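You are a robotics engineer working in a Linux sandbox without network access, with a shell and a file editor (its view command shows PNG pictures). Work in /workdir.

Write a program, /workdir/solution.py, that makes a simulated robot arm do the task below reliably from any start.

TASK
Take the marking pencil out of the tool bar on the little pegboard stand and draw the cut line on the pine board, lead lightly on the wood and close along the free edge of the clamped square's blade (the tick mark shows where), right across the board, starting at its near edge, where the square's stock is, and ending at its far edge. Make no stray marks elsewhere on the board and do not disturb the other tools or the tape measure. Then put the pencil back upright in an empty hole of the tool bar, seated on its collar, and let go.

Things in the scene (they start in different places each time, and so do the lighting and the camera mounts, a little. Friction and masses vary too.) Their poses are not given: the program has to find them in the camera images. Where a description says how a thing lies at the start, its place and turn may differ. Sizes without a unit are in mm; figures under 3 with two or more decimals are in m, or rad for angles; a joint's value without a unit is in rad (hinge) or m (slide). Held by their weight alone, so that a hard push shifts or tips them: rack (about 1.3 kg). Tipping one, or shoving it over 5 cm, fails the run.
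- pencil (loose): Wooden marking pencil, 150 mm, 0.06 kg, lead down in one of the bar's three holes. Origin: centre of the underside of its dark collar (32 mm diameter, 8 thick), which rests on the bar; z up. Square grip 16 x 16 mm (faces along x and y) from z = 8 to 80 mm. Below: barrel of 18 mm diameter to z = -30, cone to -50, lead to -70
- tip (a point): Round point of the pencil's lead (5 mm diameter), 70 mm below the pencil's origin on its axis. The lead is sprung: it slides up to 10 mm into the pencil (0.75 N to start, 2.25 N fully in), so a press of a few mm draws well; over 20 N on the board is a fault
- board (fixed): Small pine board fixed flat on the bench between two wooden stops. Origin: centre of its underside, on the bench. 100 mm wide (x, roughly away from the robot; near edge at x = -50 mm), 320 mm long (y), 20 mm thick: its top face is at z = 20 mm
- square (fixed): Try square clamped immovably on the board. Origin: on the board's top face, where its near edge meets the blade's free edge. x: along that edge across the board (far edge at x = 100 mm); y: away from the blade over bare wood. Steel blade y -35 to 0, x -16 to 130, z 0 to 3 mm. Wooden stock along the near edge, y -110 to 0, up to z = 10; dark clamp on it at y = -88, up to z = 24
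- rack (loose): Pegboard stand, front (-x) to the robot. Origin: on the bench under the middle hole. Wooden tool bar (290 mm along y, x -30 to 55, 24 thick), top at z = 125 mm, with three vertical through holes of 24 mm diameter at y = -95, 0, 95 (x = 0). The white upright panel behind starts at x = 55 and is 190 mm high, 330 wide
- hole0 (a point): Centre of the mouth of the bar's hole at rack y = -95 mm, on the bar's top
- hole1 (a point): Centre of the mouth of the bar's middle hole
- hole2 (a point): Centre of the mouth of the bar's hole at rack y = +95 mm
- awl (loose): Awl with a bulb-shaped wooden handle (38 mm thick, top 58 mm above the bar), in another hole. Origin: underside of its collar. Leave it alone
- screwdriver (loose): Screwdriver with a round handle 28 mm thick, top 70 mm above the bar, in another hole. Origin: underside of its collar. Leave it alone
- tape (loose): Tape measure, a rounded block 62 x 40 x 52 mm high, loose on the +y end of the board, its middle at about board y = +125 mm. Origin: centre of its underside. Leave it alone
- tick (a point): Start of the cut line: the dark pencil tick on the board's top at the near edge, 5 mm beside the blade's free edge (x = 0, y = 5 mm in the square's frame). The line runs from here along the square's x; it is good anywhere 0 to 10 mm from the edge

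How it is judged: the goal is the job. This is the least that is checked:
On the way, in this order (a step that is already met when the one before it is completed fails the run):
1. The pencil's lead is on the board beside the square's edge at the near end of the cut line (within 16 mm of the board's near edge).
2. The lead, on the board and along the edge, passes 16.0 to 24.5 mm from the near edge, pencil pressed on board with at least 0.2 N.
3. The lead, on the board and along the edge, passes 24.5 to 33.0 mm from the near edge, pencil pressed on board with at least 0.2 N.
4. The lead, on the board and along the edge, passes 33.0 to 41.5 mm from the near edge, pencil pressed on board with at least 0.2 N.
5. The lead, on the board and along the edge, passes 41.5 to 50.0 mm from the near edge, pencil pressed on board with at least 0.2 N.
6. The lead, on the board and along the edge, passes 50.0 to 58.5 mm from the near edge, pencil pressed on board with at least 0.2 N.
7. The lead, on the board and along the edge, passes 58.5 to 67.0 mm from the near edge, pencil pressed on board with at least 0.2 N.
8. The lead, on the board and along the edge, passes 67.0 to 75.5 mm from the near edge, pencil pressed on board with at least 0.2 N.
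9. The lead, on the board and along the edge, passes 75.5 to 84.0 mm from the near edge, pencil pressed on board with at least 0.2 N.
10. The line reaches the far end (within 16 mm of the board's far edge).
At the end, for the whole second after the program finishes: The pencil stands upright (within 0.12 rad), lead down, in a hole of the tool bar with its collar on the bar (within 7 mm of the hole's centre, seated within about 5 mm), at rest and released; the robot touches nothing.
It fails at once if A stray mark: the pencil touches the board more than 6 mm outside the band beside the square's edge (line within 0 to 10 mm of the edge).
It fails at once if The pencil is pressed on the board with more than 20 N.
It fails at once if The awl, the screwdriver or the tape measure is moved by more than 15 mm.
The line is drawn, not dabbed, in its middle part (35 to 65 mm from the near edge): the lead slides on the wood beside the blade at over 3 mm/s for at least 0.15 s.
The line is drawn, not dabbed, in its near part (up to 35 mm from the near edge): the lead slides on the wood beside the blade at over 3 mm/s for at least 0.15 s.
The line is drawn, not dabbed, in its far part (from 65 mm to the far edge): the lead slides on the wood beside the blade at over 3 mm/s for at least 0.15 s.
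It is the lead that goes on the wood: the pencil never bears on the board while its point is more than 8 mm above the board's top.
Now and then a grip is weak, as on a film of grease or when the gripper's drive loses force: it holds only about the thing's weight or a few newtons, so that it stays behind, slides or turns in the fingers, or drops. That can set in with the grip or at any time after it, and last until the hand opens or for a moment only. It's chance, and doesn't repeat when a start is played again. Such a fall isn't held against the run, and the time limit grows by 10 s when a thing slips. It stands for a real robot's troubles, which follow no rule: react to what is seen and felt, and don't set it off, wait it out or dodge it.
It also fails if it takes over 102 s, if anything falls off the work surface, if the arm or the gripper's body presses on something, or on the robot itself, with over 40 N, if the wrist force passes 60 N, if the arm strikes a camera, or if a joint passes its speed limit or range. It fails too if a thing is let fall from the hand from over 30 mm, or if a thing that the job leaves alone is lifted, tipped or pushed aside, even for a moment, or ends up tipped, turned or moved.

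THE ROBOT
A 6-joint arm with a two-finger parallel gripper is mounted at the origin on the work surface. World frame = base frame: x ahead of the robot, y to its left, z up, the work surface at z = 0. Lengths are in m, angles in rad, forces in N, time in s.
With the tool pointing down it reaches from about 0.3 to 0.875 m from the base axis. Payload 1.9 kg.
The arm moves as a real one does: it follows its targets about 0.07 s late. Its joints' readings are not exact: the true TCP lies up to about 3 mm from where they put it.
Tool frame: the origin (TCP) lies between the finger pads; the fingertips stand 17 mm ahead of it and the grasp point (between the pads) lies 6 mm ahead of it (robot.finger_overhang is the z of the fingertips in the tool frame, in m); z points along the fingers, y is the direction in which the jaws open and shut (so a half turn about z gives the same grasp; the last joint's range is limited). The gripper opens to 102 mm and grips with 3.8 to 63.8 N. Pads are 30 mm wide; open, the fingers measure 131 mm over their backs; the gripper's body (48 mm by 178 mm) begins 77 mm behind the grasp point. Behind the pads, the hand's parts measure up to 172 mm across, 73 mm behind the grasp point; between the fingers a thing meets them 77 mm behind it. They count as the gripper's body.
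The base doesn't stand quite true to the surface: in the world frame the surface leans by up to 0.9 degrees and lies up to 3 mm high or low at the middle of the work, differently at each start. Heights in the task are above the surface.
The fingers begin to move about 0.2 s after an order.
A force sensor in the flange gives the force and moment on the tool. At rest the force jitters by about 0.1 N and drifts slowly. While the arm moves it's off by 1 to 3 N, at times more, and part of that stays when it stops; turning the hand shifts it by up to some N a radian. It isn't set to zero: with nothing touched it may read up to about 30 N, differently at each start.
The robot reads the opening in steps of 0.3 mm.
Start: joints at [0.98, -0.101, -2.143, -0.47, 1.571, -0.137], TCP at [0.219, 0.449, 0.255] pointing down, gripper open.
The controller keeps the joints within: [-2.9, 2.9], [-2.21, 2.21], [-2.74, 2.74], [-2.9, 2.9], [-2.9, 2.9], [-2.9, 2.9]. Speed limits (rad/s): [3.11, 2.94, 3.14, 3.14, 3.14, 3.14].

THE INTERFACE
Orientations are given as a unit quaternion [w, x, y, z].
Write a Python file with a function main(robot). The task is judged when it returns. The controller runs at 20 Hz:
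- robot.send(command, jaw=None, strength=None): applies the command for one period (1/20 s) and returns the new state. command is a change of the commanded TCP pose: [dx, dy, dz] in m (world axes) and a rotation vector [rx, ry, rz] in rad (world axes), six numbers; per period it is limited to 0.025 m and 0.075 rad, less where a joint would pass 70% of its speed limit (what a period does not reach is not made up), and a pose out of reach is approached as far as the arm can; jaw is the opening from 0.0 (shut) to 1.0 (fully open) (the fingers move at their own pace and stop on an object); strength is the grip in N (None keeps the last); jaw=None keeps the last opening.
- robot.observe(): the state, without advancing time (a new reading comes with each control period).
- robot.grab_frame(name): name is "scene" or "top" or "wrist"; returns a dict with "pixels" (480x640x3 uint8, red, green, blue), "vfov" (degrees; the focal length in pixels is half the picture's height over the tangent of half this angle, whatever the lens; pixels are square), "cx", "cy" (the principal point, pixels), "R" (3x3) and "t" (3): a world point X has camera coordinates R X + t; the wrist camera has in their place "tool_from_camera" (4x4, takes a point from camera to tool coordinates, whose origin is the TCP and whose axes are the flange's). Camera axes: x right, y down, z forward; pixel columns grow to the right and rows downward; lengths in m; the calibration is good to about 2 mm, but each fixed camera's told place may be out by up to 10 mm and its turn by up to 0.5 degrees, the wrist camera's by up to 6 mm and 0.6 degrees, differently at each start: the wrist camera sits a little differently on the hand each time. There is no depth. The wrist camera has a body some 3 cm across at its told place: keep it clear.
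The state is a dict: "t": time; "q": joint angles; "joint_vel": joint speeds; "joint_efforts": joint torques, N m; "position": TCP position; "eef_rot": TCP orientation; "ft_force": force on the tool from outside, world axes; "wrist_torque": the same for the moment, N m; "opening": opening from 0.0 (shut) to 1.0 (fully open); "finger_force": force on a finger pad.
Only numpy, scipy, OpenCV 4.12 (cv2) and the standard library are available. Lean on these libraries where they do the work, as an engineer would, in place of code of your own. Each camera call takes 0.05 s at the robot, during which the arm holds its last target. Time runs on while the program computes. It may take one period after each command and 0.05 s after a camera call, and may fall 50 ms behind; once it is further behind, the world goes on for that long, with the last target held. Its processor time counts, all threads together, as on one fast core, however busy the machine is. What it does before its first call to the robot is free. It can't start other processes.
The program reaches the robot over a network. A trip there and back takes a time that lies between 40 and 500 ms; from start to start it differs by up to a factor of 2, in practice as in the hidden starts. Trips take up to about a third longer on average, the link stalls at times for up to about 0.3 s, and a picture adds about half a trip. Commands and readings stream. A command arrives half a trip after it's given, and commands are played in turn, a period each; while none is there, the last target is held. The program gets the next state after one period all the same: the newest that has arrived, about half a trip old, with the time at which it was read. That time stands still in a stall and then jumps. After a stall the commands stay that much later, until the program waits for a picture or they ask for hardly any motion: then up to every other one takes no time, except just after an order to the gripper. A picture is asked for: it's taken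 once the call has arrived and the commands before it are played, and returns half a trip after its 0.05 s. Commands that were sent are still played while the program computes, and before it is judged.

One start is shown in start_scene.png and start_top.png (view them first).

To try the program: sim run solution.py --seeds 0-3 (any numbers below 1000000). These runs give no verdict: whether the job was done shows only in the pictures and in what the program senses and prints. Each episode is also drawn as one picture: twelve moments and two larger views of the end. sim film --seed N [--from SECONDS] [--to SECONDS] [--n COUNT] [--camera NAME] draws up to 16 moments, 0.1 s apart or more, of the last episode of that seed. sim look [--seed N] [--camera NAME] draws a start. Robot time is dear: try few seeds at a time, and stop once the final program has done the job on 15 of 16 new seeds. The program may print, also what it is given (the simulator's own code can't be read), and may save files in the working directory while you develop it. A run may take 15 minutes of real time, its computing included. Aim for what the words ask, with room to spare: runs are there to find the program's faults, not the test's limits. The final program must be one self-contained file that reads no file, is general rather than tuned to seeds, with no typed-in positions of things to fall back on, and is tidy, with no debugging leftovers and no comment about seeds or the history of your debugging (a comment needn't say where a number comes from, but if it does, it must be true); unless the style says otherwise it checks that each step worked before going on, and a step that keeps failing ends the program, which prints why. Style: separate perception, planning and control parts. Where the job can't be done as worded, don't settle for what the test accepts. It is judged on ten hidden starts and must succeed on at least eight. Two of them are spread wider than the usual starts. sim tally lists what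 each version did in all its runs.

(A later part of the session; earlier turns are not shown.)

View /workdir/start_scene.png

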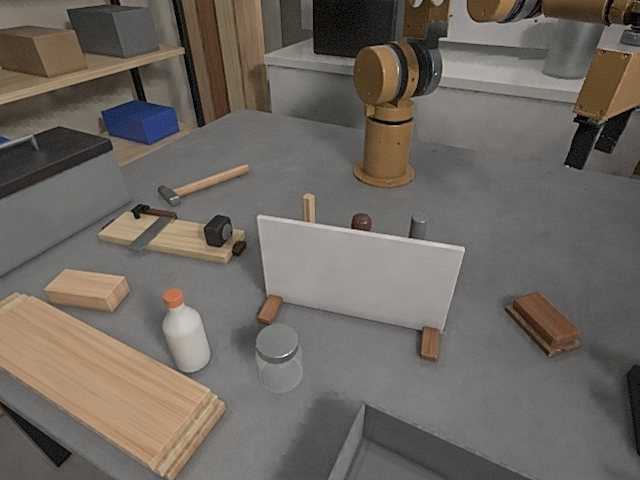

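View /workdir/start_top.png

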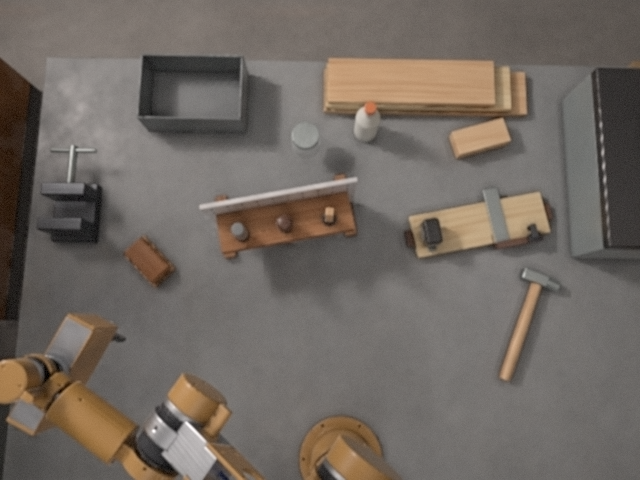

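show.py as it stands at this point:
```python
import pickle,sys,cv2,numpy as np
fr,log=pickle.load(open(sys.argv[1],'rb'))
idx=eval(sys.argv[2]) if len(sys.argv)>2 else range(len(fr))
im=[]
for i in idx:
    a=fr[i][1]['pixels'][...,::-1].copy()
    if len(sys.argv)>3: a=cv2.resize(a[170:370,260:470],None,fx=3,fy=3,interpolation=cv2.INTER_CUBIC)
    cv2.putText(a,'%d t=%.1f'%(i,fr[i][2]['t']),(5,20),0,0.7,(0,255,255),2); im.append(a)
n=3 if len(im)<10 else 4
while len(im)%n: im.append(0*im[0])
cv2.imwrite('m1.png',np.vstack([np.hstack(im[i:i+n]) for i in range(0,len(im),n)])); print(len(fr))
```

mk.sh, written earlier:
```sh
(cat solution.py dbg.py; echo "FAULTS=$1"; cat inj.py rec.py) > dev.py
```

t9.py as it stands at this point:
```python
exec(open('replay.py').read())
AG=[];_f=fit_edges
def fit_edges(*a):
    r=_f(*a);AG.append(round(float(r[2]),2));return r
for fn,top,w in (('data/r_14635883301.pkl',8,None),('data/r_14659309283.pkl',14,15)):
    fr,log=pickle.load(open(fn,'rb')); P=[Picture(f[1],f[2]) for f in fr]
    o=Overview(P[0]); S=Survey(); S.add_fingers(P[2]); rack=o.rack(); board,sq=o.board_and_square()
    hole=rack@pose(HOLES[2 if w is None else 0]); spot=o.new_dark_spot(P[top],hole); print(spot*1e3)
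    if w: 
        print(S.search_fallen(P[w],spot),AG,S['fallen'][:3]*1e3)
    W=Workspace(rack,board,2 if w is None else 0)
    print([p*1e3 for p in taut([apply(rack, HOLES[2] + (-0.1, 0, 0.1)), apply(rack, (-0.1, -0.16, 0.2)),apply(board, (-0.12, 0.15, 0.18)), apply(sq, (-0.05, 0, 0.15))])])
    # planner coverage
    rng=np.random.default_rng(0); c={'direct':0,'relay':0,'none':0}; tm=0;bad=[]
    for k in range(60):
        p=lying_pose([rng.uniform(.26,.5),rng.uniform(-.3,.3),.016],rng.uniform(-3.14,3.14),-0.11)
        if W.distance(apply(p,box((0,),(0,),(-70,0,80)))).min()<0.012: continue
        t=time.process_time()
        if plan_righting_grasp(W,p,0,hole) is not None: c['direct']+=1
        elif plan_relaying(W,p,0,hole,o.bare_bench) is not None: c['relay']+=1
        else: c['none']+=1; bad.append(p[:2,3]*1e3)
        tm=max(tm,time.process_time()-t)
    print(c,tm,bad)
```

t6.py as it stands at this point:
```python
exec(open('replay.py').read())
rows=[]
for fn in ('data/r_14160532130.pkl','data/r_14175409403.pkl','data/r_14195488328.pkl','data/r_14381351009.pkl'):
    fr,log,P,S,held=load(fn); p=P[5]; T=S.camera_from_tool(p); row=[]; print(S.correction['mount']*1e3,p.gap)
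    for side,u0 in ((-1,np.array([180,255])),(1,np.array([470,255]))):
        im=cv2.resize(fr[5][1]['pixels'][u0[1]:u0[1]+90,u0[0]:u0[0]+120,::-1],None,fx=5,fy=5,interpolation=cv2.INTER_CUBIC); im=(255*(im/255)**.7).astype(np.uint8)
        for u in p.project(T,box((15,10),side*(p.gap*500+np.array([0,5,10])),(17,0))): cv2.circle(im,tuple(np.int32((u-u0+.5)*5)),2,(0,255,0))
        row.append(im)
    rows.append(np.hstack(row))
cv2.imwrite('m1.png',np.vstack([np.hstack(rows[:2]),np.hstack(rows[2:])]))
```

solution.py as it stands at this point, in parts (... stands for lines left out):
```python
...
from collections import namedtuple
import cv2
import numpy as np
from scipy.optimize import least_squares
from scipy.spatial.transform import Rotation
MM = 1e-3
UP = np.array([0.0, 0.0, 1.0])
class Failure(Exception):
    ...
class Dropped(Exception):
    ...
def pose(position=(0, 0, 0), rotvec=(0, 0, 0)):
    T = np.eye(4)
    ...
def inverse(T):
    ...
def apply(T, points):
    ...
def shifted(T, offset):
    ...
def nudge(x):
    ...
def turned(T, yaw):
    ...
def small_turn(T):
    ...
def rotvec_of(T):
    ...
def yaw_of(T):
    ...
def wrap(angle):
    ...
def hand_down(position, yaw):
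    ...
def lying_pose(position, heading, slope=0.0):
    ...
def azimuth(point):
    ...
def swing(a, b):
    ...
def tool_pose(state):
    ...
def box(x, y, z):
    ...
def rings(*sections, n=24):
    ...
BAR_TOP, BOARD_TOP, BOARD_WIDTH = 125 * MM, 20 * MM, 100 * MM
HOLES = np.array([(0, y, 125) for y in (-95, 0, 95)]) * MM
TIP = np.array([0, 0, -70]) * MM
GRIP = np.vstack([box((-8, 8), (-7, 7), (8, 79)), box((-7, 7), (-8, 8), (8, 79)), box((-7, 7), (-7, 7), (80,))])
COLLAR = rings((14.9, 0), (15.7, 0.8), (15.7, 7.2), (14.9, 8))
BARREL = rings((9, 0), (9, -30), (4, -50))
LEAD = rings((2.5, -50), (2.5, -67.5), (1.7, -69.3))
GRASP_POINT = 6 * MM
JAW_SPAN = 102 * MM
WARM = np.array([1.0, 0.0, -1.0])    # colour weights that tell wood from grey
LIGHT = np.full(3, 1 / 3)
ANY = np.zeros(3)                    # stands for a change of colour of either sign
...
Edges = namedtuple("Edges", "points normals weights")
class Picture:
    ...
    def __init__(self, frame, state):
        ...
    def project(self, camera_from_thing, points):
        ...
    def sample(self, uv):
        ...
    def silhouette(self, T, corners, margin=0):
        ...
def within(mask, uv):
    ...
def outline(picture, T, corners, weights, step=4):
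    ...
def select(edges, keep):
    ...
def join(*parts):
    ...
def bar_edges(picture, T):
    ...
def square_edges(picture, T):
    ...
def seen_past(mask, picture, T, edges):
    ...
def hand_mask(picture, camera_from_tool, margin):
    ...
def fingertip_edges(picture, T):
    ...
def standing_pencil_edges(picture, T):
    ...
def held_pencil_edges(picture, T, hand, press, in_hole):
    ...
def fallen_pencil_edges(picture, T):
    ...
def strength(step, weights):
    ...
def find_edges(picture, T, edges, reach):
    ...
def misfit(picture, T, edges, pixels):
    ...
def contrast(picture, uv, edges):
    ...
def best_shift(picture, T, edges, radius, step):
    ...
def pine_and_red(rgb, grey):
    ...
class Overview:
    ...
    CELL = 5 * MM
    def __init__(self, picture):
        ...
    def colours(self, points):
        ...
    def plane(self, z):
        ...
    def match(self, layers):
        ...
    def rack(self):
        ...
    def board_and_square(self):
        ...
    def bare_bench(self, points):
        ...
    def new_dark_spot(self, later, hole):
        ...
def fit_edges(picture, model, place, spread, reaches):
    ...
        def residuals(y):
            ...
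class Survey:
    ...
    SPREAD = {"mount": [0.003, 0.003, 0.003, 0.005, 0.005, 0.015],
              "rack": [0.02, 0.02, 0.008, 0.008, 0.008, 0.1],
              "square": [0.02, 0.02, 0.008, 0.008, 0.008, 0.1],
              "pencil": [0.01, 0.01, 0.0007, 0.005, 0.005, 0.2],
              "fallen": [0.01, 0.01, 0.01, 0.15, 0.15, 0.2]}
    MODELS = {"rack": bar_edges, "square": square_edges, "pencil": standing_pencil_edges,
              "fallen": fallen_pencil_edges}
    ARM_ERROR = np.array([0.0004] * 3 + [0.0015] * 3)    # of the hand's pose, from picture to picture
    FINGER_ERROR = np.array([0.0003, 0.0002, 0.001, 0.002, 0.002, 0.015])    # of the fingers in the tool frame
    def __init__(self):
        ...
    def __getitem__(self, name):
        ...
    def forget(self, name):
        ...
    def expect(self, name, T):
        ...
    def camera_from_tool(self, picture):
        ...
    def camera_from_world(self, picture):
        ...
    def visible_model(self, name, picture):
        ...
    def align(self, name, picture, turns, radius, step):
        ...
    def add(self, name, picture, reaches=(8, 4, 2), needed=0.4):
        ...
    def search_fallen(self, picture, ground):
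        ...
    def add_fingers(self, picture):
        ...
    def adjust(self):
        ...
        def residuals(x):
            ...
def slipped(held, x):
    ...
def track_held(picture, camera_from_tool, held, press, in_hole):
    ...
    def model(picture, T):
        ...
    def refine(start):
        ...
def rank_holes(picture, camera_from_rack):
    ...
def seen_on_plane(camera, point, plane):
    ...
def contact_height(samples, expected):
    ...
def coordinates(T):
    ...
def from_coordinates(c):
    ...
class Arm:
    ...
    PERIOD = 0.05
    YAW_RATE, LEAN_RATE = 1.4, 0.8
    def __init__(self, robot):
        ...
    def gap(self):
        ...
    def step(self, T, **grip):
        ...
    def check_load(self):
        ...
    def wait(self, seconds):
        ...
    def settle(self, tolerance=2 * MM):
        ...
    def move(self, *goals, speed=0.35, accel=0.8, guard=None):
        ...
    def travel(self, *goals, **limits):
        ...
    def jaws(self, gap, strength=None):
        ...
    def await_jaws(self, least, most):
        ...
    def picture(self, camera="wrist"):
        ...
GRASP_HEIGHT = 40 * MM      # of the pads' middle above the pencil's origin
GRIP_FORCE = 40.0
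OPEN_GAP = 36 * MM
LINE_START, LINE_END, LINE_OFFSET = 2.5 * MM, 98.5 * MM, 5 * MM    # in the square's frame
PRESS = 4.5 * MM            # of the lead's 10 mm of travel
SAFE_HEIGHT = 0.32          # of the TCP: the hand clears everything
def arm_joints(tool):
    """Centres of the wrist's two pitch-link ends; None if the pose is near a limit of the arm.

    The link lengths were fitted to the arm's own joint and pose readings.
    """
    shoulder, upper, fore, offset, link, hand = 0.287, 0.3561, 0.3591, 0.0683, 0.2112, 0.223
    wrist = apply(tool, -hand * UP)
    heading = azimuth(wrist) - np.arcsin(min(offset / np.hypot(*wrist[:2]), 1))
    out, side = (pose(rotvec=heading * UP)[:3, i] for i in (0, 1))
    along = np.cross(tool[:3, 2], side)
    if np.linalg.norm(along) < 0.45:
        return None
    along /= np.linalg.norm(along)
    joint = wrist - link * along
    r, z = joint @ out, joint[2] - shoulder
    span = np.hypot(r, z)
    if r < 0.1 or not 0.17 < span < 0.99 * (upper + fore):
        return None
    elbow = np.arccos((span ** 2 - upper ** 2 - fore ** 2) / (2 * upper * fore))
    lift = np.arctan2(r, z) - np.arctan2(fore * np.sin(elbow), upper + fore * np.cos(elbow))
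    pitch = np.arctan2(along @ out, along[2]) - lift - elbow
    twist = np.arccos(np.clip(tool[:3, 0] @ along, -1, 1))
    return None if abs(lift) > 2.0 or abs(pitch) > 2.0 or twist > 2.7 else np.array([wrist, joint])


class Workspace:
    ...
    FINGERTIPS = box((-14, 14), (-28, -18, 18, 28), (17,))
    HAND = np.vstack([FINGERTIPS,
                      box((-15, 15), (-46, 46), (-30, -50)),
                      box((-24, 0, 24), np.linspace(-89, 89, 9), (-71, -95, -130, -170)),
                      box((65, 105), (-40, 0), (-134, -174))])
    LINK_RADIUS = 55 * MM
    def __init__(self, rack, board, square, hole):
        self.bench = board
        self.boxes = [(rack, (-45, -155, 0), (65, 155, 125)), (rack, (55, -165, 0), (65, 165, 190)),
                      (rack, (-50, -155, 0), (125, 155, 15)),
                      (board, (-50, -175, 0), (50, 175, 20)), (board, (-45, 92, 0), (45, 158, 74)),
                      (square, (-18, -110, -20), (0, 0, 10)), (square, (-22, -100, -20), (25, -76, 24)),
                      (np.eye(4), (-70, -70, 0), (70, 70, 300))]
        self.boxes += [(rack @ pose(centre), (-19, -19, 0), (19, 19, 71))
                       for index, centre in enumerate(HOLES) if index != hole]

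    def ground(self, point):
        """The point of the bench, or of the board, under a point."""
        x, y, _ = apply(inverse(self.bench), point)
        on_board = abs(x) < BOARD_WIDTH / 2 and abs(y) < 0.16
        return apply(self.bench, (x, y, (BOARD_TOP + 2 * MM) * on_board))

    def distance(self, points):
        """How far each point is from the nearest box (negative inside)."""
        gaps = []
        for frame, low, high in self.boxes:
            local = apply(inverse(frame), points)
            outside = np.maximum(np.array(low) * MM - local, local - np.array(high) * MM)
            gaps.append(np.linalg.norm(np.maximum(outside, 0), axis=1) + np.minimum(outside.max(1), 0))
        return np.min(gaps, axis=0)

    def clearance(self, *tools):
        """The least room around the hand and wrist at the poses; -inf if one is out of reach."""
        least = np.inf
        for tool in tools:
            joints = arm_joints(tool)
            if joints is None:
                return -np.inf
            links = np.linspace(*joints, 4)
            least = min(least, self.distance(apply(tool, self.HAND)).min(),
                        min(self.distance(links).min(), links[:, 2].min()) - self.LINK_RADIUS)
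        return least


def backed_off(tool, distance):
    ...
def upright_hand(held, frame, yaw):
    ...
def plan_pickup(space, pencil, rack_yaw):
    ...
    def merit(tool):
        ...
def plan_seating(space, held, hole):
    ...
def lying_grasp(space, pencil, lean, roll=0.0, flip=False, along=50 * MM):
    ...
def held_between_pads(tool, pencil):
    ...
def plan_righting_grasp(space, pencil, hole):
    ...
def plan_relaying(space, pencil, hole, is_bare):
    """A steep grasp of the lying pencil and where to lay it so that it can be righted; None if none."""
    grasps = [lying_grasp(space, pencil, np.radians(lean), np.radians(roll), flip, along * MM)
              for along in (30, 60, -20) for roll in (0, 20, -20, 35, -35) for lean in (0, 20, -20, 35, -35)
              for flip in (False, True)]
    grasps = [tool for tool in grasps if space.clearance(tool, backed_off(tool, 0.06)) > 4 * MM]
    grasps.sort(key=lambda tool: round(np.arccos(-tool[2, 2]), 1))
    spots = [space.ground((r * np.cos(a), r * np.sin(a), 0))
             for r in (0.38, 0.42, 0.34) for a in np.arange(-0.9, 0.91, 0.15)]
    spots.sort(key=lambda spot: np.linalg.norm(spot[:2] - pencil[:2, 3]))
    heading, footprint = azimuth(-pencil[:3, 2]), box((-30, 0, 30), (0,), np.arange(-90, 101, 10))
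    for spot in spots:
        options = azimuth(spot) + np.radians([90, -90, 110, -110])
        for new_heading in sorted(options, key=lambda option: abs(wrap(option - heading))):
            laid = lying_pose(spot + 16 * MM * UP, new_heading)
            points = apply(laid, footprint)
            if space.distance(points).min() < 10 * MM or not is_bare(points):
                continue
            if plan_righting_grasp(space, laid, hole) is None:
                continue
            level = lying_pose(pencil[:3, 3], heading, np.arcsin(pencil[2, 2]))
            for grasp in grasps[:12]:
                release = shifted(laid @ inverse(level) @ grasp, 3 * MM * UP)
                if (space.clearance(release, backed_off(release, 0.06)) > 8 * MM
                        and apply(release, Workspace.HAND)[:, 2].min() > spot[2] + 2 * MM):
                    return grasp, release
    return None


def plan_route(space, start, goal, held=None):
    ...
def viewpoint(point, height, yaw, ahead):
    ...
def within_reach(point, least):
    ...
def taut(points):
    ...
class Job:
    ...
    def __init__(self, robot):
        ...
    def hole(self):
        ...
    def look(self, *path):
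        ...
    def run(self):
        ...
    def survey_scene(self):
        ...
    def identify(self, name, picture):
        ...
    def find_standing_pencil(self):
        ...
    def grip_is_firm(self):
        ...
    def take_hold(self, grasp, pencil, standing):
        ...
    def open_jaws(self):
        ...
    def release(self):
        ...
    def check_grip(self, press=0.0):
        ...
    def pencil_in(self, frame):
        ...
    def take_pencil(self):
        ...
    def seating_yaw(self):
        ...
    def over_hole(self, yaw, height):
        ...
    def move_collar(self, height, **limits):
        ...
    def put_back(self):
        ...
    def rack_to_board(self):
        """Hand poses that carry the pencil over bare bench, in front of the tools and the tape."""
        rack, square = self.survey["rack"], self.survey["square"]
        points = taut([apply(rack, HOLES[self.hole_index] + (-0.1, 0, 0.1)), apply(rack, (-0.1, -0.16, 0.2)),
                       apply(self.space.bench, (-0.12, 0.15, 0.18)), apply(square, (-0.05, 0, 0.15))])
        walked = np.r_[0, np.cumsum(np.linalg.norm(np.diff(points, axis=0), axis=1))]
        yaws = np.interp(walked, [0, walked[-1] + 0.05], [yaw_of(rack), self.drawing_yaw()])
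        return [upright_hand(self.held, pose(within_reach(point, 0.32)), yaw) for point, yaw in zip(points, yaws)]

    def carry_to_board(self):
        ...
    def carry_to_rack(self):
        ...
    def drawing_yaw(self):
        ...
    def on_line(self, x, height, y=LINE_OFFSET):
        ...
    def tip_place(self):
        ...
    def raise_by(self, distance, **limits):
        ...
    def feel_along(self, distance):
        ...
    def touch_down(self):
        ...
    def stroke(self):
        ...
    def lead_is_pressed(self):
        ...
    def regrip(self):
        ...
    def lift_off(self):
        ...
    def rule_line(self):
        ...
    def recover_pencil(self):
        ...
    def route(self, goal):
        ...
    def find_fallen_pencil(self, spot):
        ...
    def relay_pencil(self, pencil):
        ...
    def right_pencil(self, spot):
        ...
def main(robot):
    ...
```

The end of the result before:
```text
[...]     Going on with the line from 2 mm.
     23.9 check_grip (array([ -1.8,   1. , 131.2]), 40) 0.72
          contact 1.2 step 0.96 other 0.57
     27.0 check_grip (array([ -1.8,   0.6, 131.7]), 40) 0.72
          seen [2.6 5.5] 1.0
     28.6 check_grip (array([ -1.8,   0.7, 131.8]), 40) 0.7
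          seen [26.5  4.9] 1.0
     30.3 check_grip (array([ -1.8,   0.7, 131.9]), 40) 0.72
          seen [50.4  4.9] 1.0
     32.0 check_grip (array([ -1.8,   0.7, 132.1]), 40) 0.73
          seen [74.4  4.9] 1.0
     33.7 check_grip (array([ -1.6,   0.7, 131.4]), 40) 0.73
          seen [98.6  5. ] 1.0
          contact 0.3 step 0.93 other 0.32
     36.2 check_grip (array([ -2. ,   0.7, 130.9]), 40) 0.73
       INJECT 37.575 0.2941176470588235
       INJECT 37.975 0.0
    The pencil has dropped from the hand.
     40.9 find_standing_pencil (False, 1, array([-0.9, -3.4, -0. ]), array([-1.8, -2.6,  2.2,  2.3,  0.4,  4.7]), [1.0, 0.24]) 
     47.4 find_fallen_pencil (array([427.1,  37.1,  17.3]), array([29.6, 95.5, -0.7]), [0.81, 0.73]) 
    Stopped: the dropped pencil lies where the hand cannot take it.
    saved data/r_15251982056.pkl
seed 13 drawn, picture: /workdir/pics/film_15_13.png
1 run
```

```bash
cd /workdir; python3 show.py data/r_15251982056.pkl "[-3,-2,-1]"
```

View /workdir/m1.png

```text
24
```

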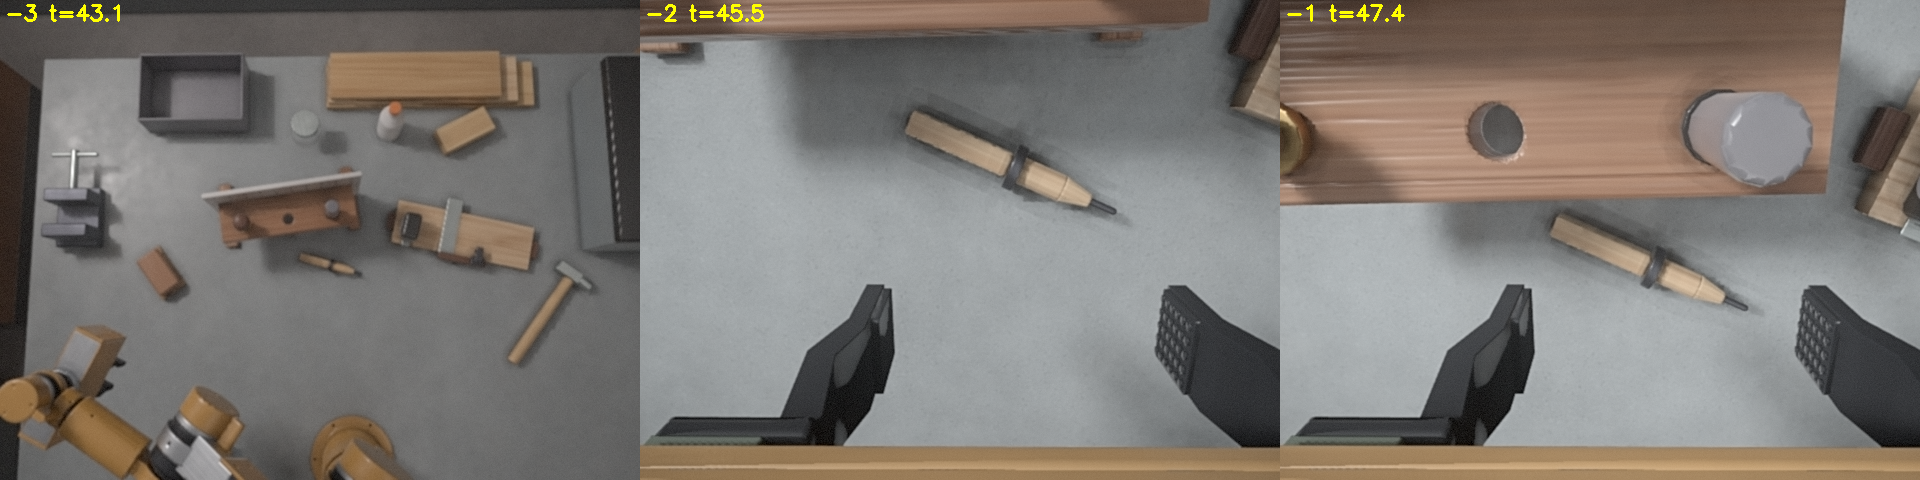

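```bash
cd /workdir; python3 - <<'E'
s=open('solution.py').read()
def rep(a,b):
    global s
    assert s.count(a)==1,(s.count(a),a); s=s.replace(a,b)
rep('(rack, (-45, -155, 0), (65, 155, 125))','(rack, (-31, -155, 0), (65, 155, 125))')
rep('(rack, (-50, -155, 0), (125, 155, 15)),','(rack, (-50, -155, 0), (125, -120, 15)), (rack, (-50, 120, 0), (125, 155, 15)),')
rep('abs(pitch) > 2.0','abs(pitch) > 2.45')
rep('''for roll in (0, 20, -20, 35, -35) for lean in (0, 20, -20, 35, -35)''','''for roll in (0, 12, -12, 24, -24, 35, -35)
              for lean in (0, 20, -20, 40, -40)''')
rep('''(0, 20, -20, 40, -40)
              for flip''','''(0, 20, -20, 40, -40) for flip''')
rep('''    grasps.sort(key=lambda tool: round''','''    if not grasps:
        return None
    grasps.sort(key=lambda tool: round''')
rep('''            links = np.linspace(*joints, 4)
            least = min(least, self.distance(apply(tool, self.HAND)).min(),
                        min(self.distance(links).min(), links[:, 2].min()) - self.LINK_RADIUS)
''','''            links, hand = np.linspace(*joints, 4), apply(tool, self.HAND)
            gaps = self.distance(np.vstack([links, hand]))
            least = min(least, gaps[4:].min(), hand[len(self.FINGERTIPS):, 2].min(),
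                        min(gaps[:4].min(), links[:, 2].min()) - self.LINK_RADIUS)
''')
rep('''        gaps = []
        for frame, low, high in self.boxes:
            local = apply(inverse(frame), points)
            outside = np.maximum(np.array(low) * MM - local, local - np.array(high) * MM)
            gaps.append(np.linalg.norm(np.maximum(outside, 0), axis=1) + np.minimum(outside.max(1), 0))
        return np.min(gaps, axis=0)
''','''        local = (np.c_[points, np.ones(len(points))] @ self.into_boxes.transpose(0, 2, 1))[..., :3]
        outside = np.maximum(self.lows - local, local - self.highs)
        return (np.linalg.norm(np.maximum(outside, 0), axis=2) + np.minimum(outside.max(2), 0)).min(0)
''')
i=s.index('        self.boxes = ['); j=s.index('    def ground(')
s=s[:i]+'''        boxes = [(rack, (-31, -155, 0), (65, 155, 125)),       # bar and its posts
                 (rack, (55, -165, 0), (65, 165, 190)),        # panel
                 (rack, (-50, -155, 0), (125, -120, 15)),      # feet
                 (rack, (-50, 120, 0), (125, 155, 15)),
                 (board, (-50, -175, 0), (50, 175, 20)),       # board and its stops
                 (board, (-45, 92, 0), (45, 158, 74)),         # tape measure
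                 (square, (-18, -110, -20), (0, 0, 10)),       # stock
                 (square, (-22, -100, -20), (25, -76, 24)),    # clamp
                 (np.eye(4), (-70, -70, 0), (70, 70, 300))]    # the robot's own base
        boxes += [(rack @ pose(centre), (-19, -19, 0), (19, 19, 71))    # the other tools
                  for index, centre in enumerate(HOLES) if index != hole]
        frames, lows, highs = map(np.array, zip(*boxes))
        self.into_boxes, self.lows, self.highs = inverse(frames), lows[:, None] * MM, highs[:, None] * MM

'''+s[j:]
rep('HOLES[self.hole_index] + (-0.1, 0, 0.1)), apply(rack, (-0.1, -0.16, 0.2))','HOLES[self.hole_index] + (-0.12, 0, 0.1)), apply(rack, (-0.12, -0.16, 0.2))')
open('solution.py','w').write(s)
E
cat > t9.py <<'E'
exec(open('replay.py').read())
for fn,hi in (('data/r_15251982056.pkl',1),('data/r_14659309283.pkl',0),('data/r_14635883301.pkl',2),('data/r_14160532130.pkl',1)):
    fr,log=pickle.load(open(fn,'rb')); o=Overview(Picture(*fr[0][1:])); rack=o.rack(); board,sq=o.board_and_square(); hole=rack@pose(HOLES[hi]); W=Workspace(rack,board,sq,hi)
    rng=np.random.default_rng(0); c={'direct':0,'relay':0,'none':0}; tm=0;bad=[]
    for k in range(70):
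        p=lying_pose(W.ground([rng.uniform(.24,.55),rng.uniform(-.3,.3),0])+[0,0,.016],rng.uniform(-3.14,3.14),0)
        if k==0: p=lying_pose([.427,.037,.016],np.arctan2(-95.5,-29.6))
        if W.distance(apply(p,box((0,),(0,),(-70,-30,0,40,80)))).min()<0.012: continue
        t=time.process_time()
        if plan_righting_grasp(W,p,hole) is not None: c['direct']+=1
        elif plan_relaying(W,p,hole,o.bare_bench) is not None: c['relay']+=1
        else: c['none']+=1; bad.append((k,p[:3,3]*1e3,W.distance(p[None,:3,3])*1e3))
        tm=max(tm,time.process_time()-t)
    print(c,tm,bad)
E
OMP_NUM_THREADS=1 python3 t9.py
```

```text
{'direct': 7, 'relay': 32, 'none': 0} 0.18353354099999997 []
{'direct': 7, 'relay': 27, 'none': 0} 0.1588578510000005 []
{'direct': 4, 'relay': 25, 'none': 1} 0.5409634069999996 [(8, array([430.8, -69.8,  16. ]), array([40.2]))]
{'direct': 5, 'relay': 27, 'none': 0} 0.171906903 []
```

```bash
cd /workdir; sh mk.sh "[('carry_to_rack',1,25,'drop')]"; sim run dev.py --seeds 13-14 | grep -v -e seen; sh mk.sh "[('stroke',1,45,'drop')]"; sim run dev.py --seeds 15
```

```text
seed 13: ran (74.83 s, 3.08 s of it while the program computed)
  peaks (forces smoothed over 0.04 s; joint_speed as a share of its limit): {'wrist_N': 57.68, 'joint_speed': 0.58}
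  printed:
      9.7 find_standing_pencil (True, 1, array([-0.1, -0.1, -0.2]), array([-1.8, -2.6,  2.1,  0.6,  1.5,  5.1]), [1.0, 0.82]) 
      9.7 survey_scene  
     13.9 check_grip (array([ -1.8,  -0.1, 117.1]), 40) 0.72
     13.9 take_hold (True, array([-0. , -0. ,  8.6])) 
     15.5 check_grip (array([ -2.1,   0.6, 116.8]), 40) 0.64
     15.5 take_pencil  
     18.5 check_grip (array([ -1.6,   0.4, 115.8]), 40) 0.79
     19.9 check_grip (array([ -1.6,   0.4, 115.9]), 40) 0.78
          contact 1.9 step 0.85 other 0.48
     23.4 check_grip (array([ -1.5,   0.2, 116.6]), 40) 0.76
     25.0 check_grip (array([ -1.5,   0.3, 116.9]), 40) 0.7
     26.7 check_grip (array([ -1.5,   0.2, 117. ]), 40) 0.73
     28.4 check_grip (array([ -1.5,   0.3, 117.3]), 40) 0.74
     30.1 check_grip (array([ -1.5,   0.2, 117.1]), 40) 0.76
          contact -0.6 step 0.63 other 0.31
     32.7 check_grip (array([ -1.7,   0.1, 116.1]), 40) 0.76
       INJECT 34.05 0.2941176470588235
       INJECT 34.4417 0.0
    The pencil has dropped from the hand.
     37.4 find_standing_pencil (False, 1, array([-4.2, -1.5, -0. ]), array([-1.8, -2.6,  2.2,  2.9, -0.4,  4.2]), [1.0, 0.17]) 
     42.0 find_fallen_pencil (array([381.9,  35.5,  15.2]), array([-35.2,  92.9, -11.2]), [0.88, 0.88]) 
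     49.1 take_hold (False, array([-52.8, -20. , -69.3])) 
     54.9 find_fallen_pencil (array([383. ,  35.8,  21.4]), array([-32.4,  94.6,   3. ]), [0.78, 0.74]) 
    The pencil has slipped: its point moved 4 mm.
     60.6 check_grip (array([72.2, -0.1, 97.5]), 40) 0.83
     60.6 take_hold (True, array([-45.7, -15.6, -71.1])) 
     64.9 check_grip (array([72.7,  0. , 97.6]), 40) 0.78
     66.0 check_grip (array([72.7, -0. , 97.5]), 40) 0.75
     70.7 put_back  
     72.8 find_standing_pencil (True, 1, array([-2.9,  0.2, -0. ]), array([-1.3, -2.5,  2.4,  5.6,  2.9,  5.1]), [1.0, 0.84]) 
     72.8 recover_pencil  
     73.3 find_standing_pencil (True, 1, array([-3. ,  0.2, -0.1]), array([-1.3, -2.5,  2.3,  5.8,  2.8,  5.2]), [1.0, 0.83]) 
    Done: the line is drawn and the pencil is back in its hole.
    saved data/r_15399828508.pkl
seed 14: ran (4.79 s, 0.68 s of it while the program computed)
  peaks (forces smoothed over 0.04 s; joint_speed as a share of its limit): {'wrist_N': 0.83, 'joint_speed': 0.21}
  printed:
    Stopped: the rack is not where the top picture shows it.
    saved data/r_15329507452.pkl
seed 13 drawn, picture: /workdir/pics/film_17_13.png
seed 14 drawn, picture: /workdir/pics/film_17_14.png
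2 run
seed 15: ran (89.03 s, 3.22 s of it while the program computed)
  peaks (forces smoothed over 0.04 s; joint_speed as a share of its limit): {'wrist_N': 22.74, 'joint_speed': 0.46}
  printed:
      8.7 find_standing_pencil (True, 0, array([-0. , -0.5, -0.2]), array([-2.3,  6.2,  2.7, -1.5,  4. ,  3.5]), [1.0, 0.77]) 
      8.7 survey_scene  
    The gripper has lost force.
     13.0 check_grip (array([ -1.5,  -0.2, 117.7]), 12) 0.7
     16.1 check_grip (array([ -1.6,  -0.8, 118.5]), 40) 0.74
     16.1 take_hold (True, array([-0. ,  0. , -8.3])) 
     17.7 check_grip (array([ -2. ,  -0.2, 117.9]), 40) 0.65
     17.7 take_pencil  
     20.9 check_grip (array([ -1.3,  -0.1, 116.9]), 40) 0.77
     22.2 check_grip (array([ -1.4,  -0.3, 116.7]), 40) 0.77
          contact -0.2 step 1.07 other 0.25
     25.4 check_grip (array([ -1.4,  -0.4, 117.1]), 40) 0.75
          seen [3.1 5.4] 1.0
     27.0 check_grip (array([ -1.3,  -0.4, 116.8]), 40) 0.74
          seen [26.5  5.2] 1.0
       INJECT 27.9667 0.2941176470588235
       INJECT 28.3667 0.0
    The gripper has lost force.
     28.6 check_grip (array([ -1.3,  -0.4, 116.8]), 0) 0.3
          seen [50.3  5. ] 0.99
    Taking a new grip with the pencil standing on the line.
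    The pencil has dropped from the hand.
     37.0 find_fallen_pencil (array([ 531. , -185.6,   12. ]), array([81.6, 57.5,  6.2]), [0.82, 0.82]) 
    The pencil has slipped: its point moved 9 mm.
     43.2 check_grip (array([74.5, -1. , 89.9]), 40) 0.56
     43.2 take_hold (True, array([ -26.8,   38. , -144.8])) 
     47.9 check_grip (array([78.1, -1.3, 86.2]), 40) 0.75
     48.9 check_grip (array([78.3, -1.3, 86.1]), 40) 0.72
     53.7 put_back  
     56.0 find_standing_pencil (True, 0, array([-3.8, -0.1, -0.2]), array([-2.3,  6.2,  3.1, -0.5,  6.3,  6.7]), [1.0, 0.8]) 
     56.0 recover_pencil  
     60.2 check_grip (array([ -1.8,   0.4, 117.5]), 40) 0.73
     60.2 take_hold (True, array([ -0.,   0., -26.])) 
     61.7 check_grip (array([ -2. ,  -0.1, 117.5]), 40) 0.69
     61.7 take_pencil  
     64.8 check_grip (array([ -1.5,  -0.3, 116.2]), 40) 0.76
     66.2 check_grip (array([ -1.5,  -0.3, 116.3]), 40) 0.74
          contact -0.2 step 0.92 other 0.43
     69.3 check_grip (array([ -1.4,  -0.3, 116.5]), 40) 0.76
          seen [26.7  5.2] 1.0
     70.9 check_grip (array([ -1.4,  -0.1, 116.5]), 40) 0.8
          seen [50.3  5.1] 1.0
     72.5 check_grip (array([ -1.4,  -0.2, 116.5]), 40) 0.79
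          seen [74.5  5. ] 1.0
     74.1 check_grip (array([ -1.4,  -0.2, 116.7]), 40) 0.82
          seen [98.6  5. ] 1.0
          contact -0.4 step 0.88 other 0.52
     76.7 check_grip (array([ -1.6,  -0.2, 116.7]), 40) 0.83
     80.3 check_grip (array([ -2. ,   0.1, 117.5]), 40) 0.68
     81.2 check_grip (array([ -2. ,  -0. , 117.7]), 40) 0.67
     86.0 put_back  
     87.5 find_standing_pencil (True, 0, array([ 0.3,  0.3, -0.1]), array([-2.2,  6.2,  3.5,  0. ,  4.7,  7.9]), [1.0, 0.77]) 
    Done: the line is drawn and the pencil is back in its hole.
    saved data/r_15489335370.pkl
seed 15 drawn, picture: /workdir/pics/film_18_15.png
1 run
```

```bash
cd /workdir; python3 show.py data/r_15329507452.pkl "[0,2,3]"; python3 -c "
import pickle,numpy as np
np.set_printoptions(suppress=True,precision=1,linewidth=150)
for fn,a,b in (('data/r_15399828508.pkl',45.6,48),('data/r_15399828508.pkl',58.4,60.2),('data/r_15489335370.pkl',40.8,43)):
 fr,log=pickle.load(open(fn,'rb')); print()
 for c,k,s in log:
  if a<s['t']<b and (k or int(s['t']*20)%2==0): print(round(s['t'],2),k,c[:3]*1e3,s['position']*1e3,s['ft_force'],s['wrist_torque'],round(s['opening']*102,1))
"; sim film --seed 13 --from 45 --to 48 --n 8 --camera wrist
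```

View /workdir/m1.png

```text
5

45.64 {} [  0.    0.  -14.9] [349.6 126.9 170.7] [ 4.2 26.3  3.2] [ 1.4  0.2 -0.2] 36.1
45.74 {} [  0.   0. -12.] [349.4 126.7 136.8] [ 3.3 24.8  2.3] [ 1.4  0.2 -0.2] 36.1
45.84 {} [ 0.   0.  -8.5] [348.8 126.2 105.7] [ 4.  26.4  2.2] [ 1.4  0.2 -0.2] 36.1
45.94 {} [ 0.  0. -5.] [348.  125.6  80.1] [ 3.  25.3  2.1] [ 1.4  0.2 -0.2] 36.1
46.04 {} [ 0.   0.  -2.2] [346.9 124.8  61.8] [ 4.  25.6  1.1] [ 1.4  0.2 -0.2] 36.1
46.14 {} [ 0.   0.  -0.4] [346.7 124.6  51.4] [ 4.4 25.3  1.9] [ 1.4  0.2 -0.2] 36.1
46.24 {} [0. 0. 0.] [347.2 125.   47.7] [ 3.8 25.6  2. ] [ 1.4  0.2 -0.2] 36.1
46.34 {} [0. 0. 0.] [348.2 125.7  48.3] [ 3.4 25.8  2.4] [ 1.4  0.2 -0.2] 36.1
46.44 {} [0. 0. 0.] [348.9 126.2  49.4] [ 3.9 25.9  2.4] [ 1.3  0.2 -0.2] 36.1
46.53 {} [0. 0. 0.] [348.9 126.4  49.6] [ 3.8 25.4  2.5] [ 1.3  0.2 -0.2] 36.1
46.64 {} [0. 0. 0.] [348.9 126.5  49.6] [ 3.8 25.4  2.8] [ 1.3  0.2 -0.2] 36.1
46.74 {} [0. 0. 0.] [348.7 126.4  49.3] [ 3.9 25.5  2.5] [ 1.4  0.2 -0.2] 36.1
46.84 {} [ 0.2 -0.4 -0.3] [348.5 126.4  49. ] [ 4.1 25.4  2.5] [ 1.4  0.2 -0.2] 36.1
46.94 {} [ 0.5 -1.3 -0.9] [348.6 126.4  48.8] [ 4.2 25.3  2.6] [ 1.4  0.2 -0.2] 36.1
47.04 {} [ 0.8 -2.2 -1.6] [348.9 126.1  48.5] [ 4.1 25.1  2.7] [ 1.4  0.2 -0.2] 36.1
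47.14 {} [ 1.1 -2.9 -2. ] [349.9 123.8  46.9] [ 2.5 25.3  2.4] [ 1.3  0.2 -0.2] 36.1
47.24 {} [ 1.1 -3.  -2.1] [351.5 119.4  43.8] [ 2.6 26.   2.6] [ 1.4  0.2 -0.2] 36.1
47.34 {} [ 1.1 -3.  -2.1] [353.5 113.5  39.5] [ 3.4 26.3  2.6] [ 1.4  0.2 -0.2] 36.1
47.44 {} [ 1.1 -2.9 -2. ] [355.4 107.1  34.8] [ 3.9 26.1  2.5] [ 1.4  0.2 -0.2] 36.1
47.54 {} [ 0.8 -2.2 -1.6] [357.6 100.9  30.3] [ 3.1 26.8  2.3] [ 1.4  0.2 -0.2] 36.1
47.64 {} [ 0.5 -1.3 -0.9] [359.5  95.1  26. ] [ 3.8 25.9  2.3] [ 1.4  0.2 -0.2] 36.1
47.74 {} [ 0.2 -0.4 -0.3] [360.8  90.3  22.3] [ 1.1 31.2  8.3] [ 1.1  0.3 -0.4] 36.1
47.84 {} [-0.9  1.7  1. ] [362.3  88.6  21.6] [-25.4  50.4  40. ] [-1.5  2.3 -3.8] 36.1
47.94 {'jaw': 0.35294117647058826, 'strength': 40.0} [0. 0. 0.] [362.3  88.6  21.6] [-21.3  49.4  38.7] [-1.5  1.8 -3.2] 36.1

58.44 {} [ 0.8 -2.3 -2.2] [361.  102.8  41.9] [ 2.8 26.   3.3] [ 1.3  0.2 -0.2] 36.1
58.54 {} [ 0.5 -1.6 -1.5] [362.7  97.3  36.6] [ 3.4 26.3  3.3] [ 1.3  0.1 -0.2] 36.1
58.64 {} [ 0.3 -0.7 -0.7] [363.9  92.3  31.7] [ 3.7 25.   3.2] [ 1.3  0.1 -0.2] 36.1
58.74 {} [ 0.  -0.1 -0.1] [364.3  88.6  28. ] [ 3.2 25.1  3. ] [ 1.3  0.1 -0.2] 36.1
58.84 {} [0. 0. 0.] [364.6  87.1  26.7] [ 3.  25.6  3.3] [ 1.3  0.2 -0.2] 36.1
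58.94 {} [0. 0. 0.] [365.2  87.2  27.2] [ 3.8 26.   3. ] [ 1.3  0.1 -0.2] 36.1
58.99 {'jaw': 0.0, 'strength': 40.0} [0. 0. 0.] [365.5  87.3  27.5] [ 3.9 25.6  3.3] [ 1.3  0.1 -0.2] 36.1
59.04 {} [0. 0. 0.] [365.7  87.5  27.8] [ 3.9 25.3  3. ] [ 1.2  0.1 -0.2] 36.1
59.14 {} [0. 0. 0.] [365.9  87.6  28. ] [ 4.1 25.2  2.8] [ 1.2  0.1 -0.2] 36.1
59.24 {} [0. 0. 0.] [365.9  87.6  28. ] [ 4.1 25.2  3.2] [ 1.2  0.1 -0.2] 36.1
59.34 {} [0. 0. 0.] [365.9  87.6  28. ] [ 3.4 25.4  3.3] [ 1.2  0.2 -0.3] 19.7
59.44 {} [0. 0. 0.] [365.9  87.6  28. ] [ 4.1 25.3  3.1] [ 1.2  0.1 -0.2] 15.5
59.54 {} [0. 0. 0.] [365.9  87.6  28. ] [ 3.6 25.2  3.4] [ 1.2  0.2 -0.3] 15.5
59.64 {} [0.  0.  1.1] [365.9  87.7  28. ] [ 3.9 25.2  3.1] [ 1.2  0.1 -0.2] 15.8
59.74 {} [0.  0.  2.6] [366.   87.8  28.3] [ 3.9 24.9  2.8] [ 1.3  0.2 -0.2] 15.8
59.84 {} [0.  0.  2.6] [366.1  87.9  29.9] [ 3.6 24.3  2.2] [ 1.3  0.2 -0.2] 15.8
59.94 {} [0.  0.  1.1] [365.8  87.7  34.7] [ 3.7 25.2  0.5] [ 1.4  0.2 -0.2] 15.5
60.04 {} [0. 0. 0.] [366.6  88.2  41.5] [ 3.9 25.5  1.9] [ 1.3  0.2 -0.2] 15.5
60.14 {} [0. 0. 0.] [367.2  88.5  44.8] [ 3.7 25.4  2.7] [ 1.3  0.2 -0.2] 15.5

40.83 {} [-1.  -0.7 -1.1] [ 605.6 -132.9   54.9] [-4.9 -6.1  7.3] [ 0.5 -0.8 -0.1] 36.1
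40.92 {} [-1.7 -1.2 -1.9] [ 604.8 -133.1   53.6] [-3.9 -5.8  7.7] [ 0.5 -0.7 -0.1] 36.1
41.02 {} [-2.2 -1.5 -2.5] [ 602.4 -134.5   50.7] [-4.2 -5.9  6.3] [ 0.5 -0.7 -0.1] 36.1
41.12 {} [-2.3 -1.6 -2.6] [ 598.7 -137.3   46.5] [-4.4 -5.4  6.5] [ 0.5 -0.7 -0.1] 36.1
41.23 {} [-2.3 -1.6 -2.6] [ 594.1 -140.7   41.5] [-4.  -5.6  6.4] [ 0.5 -0.7 -0.1] 36.1
41.33 {} [-2.2 -1.5 -2.5] [ 589.3 -144.2   36.2] [-3.7 -5.8  7.3] [ 0.5 -0.7 -0.1] 36.1
41.42 {} [-1.7 -1.2 -1.9] [ 584.8 -147.4   30.9] [-4.8 -5.8  6.8] [ 0.5 -0.8 -0.1] 36.1
41.52 {} [-1.  -0.7 -1.1] [ 580.6 -150.3   26. ] [-4.3 -5.1  7.1] [ 0.5 -0.7 -0.1] 36.1
41.62 {} [-0.3 -0.2 -0.4] [ 577.4 -152.5   22.4] [-4.5 -4.7  7.2] [ 0.5 -0.7 -0.1] 36.1
41.73 {} [0. 0. 0.] [ 575.9 -153.7   20.6] [-4.6 -5.6  6.4] [ 0.5 -0.7 -0.1] 36.1
41.83 {} [0. 0. 0.] [ 575.6 -154.    20.1] [-4.5 -5.5  6.7] [ 0.5 -0.7 -0.1] 36.1
41.88 {'jaw': 0.0, 'strength': 40.0} [0. 0. 0.] [ 575.7 -154.    20.1] [-4.4 -5.5  6.5] [ 0.5 -0.7 -0.1] 36.1
41.92 {} [0. 0. 0.] [ 575.7 -154.    20.1] [-4.5 -5.6  6.7] [ 0.5 -0.7 -0.1] 36.1
42.02 {} [0. 0. 0.] [ 575.7 -154.    20.1] [-4.3 -5.6  6.6] [ 0.5 -0.7 -0.1] 36.1
42.12 {} [0. 0. 0.] [ 575.7 -154.    20.1] [-4.6 -5.7  6.8] [ 0.5 -0.7 -0.1] 35.5
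42.23 {} [0. 0. 0.] [ 575.8 -154.1   20.2] [-3.2 -8.1  7.3] [ 0.3 -0.9  0.2] 15.8
42.33 {} [0. 0. 0.] [ 575.7 -154.1   20.1] [-4.4 -5.6  6.6] [ 0.5 -0.8 -0.1] 15.8
42.42 {} [0.  0.  0.4] [ 575.7 -154.1   20.1] [-4.4 -5.4  6.5] [ 0.5 -0.8 -0.1] 15.8
42.52 {} [0.  0.  1.9] [ 575.7 -154.1   20.1] [-4.4 -5.4  6.7] [ 0.5 -0.8 -0.1] 15.8
42.62 {} [0. 0. 3.] [ 575.7 -154.    20.9] [-4.9 -5.2  5.5] [ 0.6 -0.9 -0.1] 15.8
42.73 {} [0.  0.  1.9] [ 575.1 -153.9   24.6] [-4.9 -5.3  5.2] [ 0.6 -0.9 -0.1] 15.8
42.83 {} [0.  0.  0.4] [ 575.1 -153.9   30.8] [-4.4 -5.4  4.9] [ 0.6 -0.8 -0.1] 15.8
42.92 {} [0. 0. 0.] [ 576.  -154.1   35.4] [-4.7 -5.6  6. ] [ 0.5 -0.8 -0.1] 15.8
picture: /workdir/pics/part_1_13.png
```

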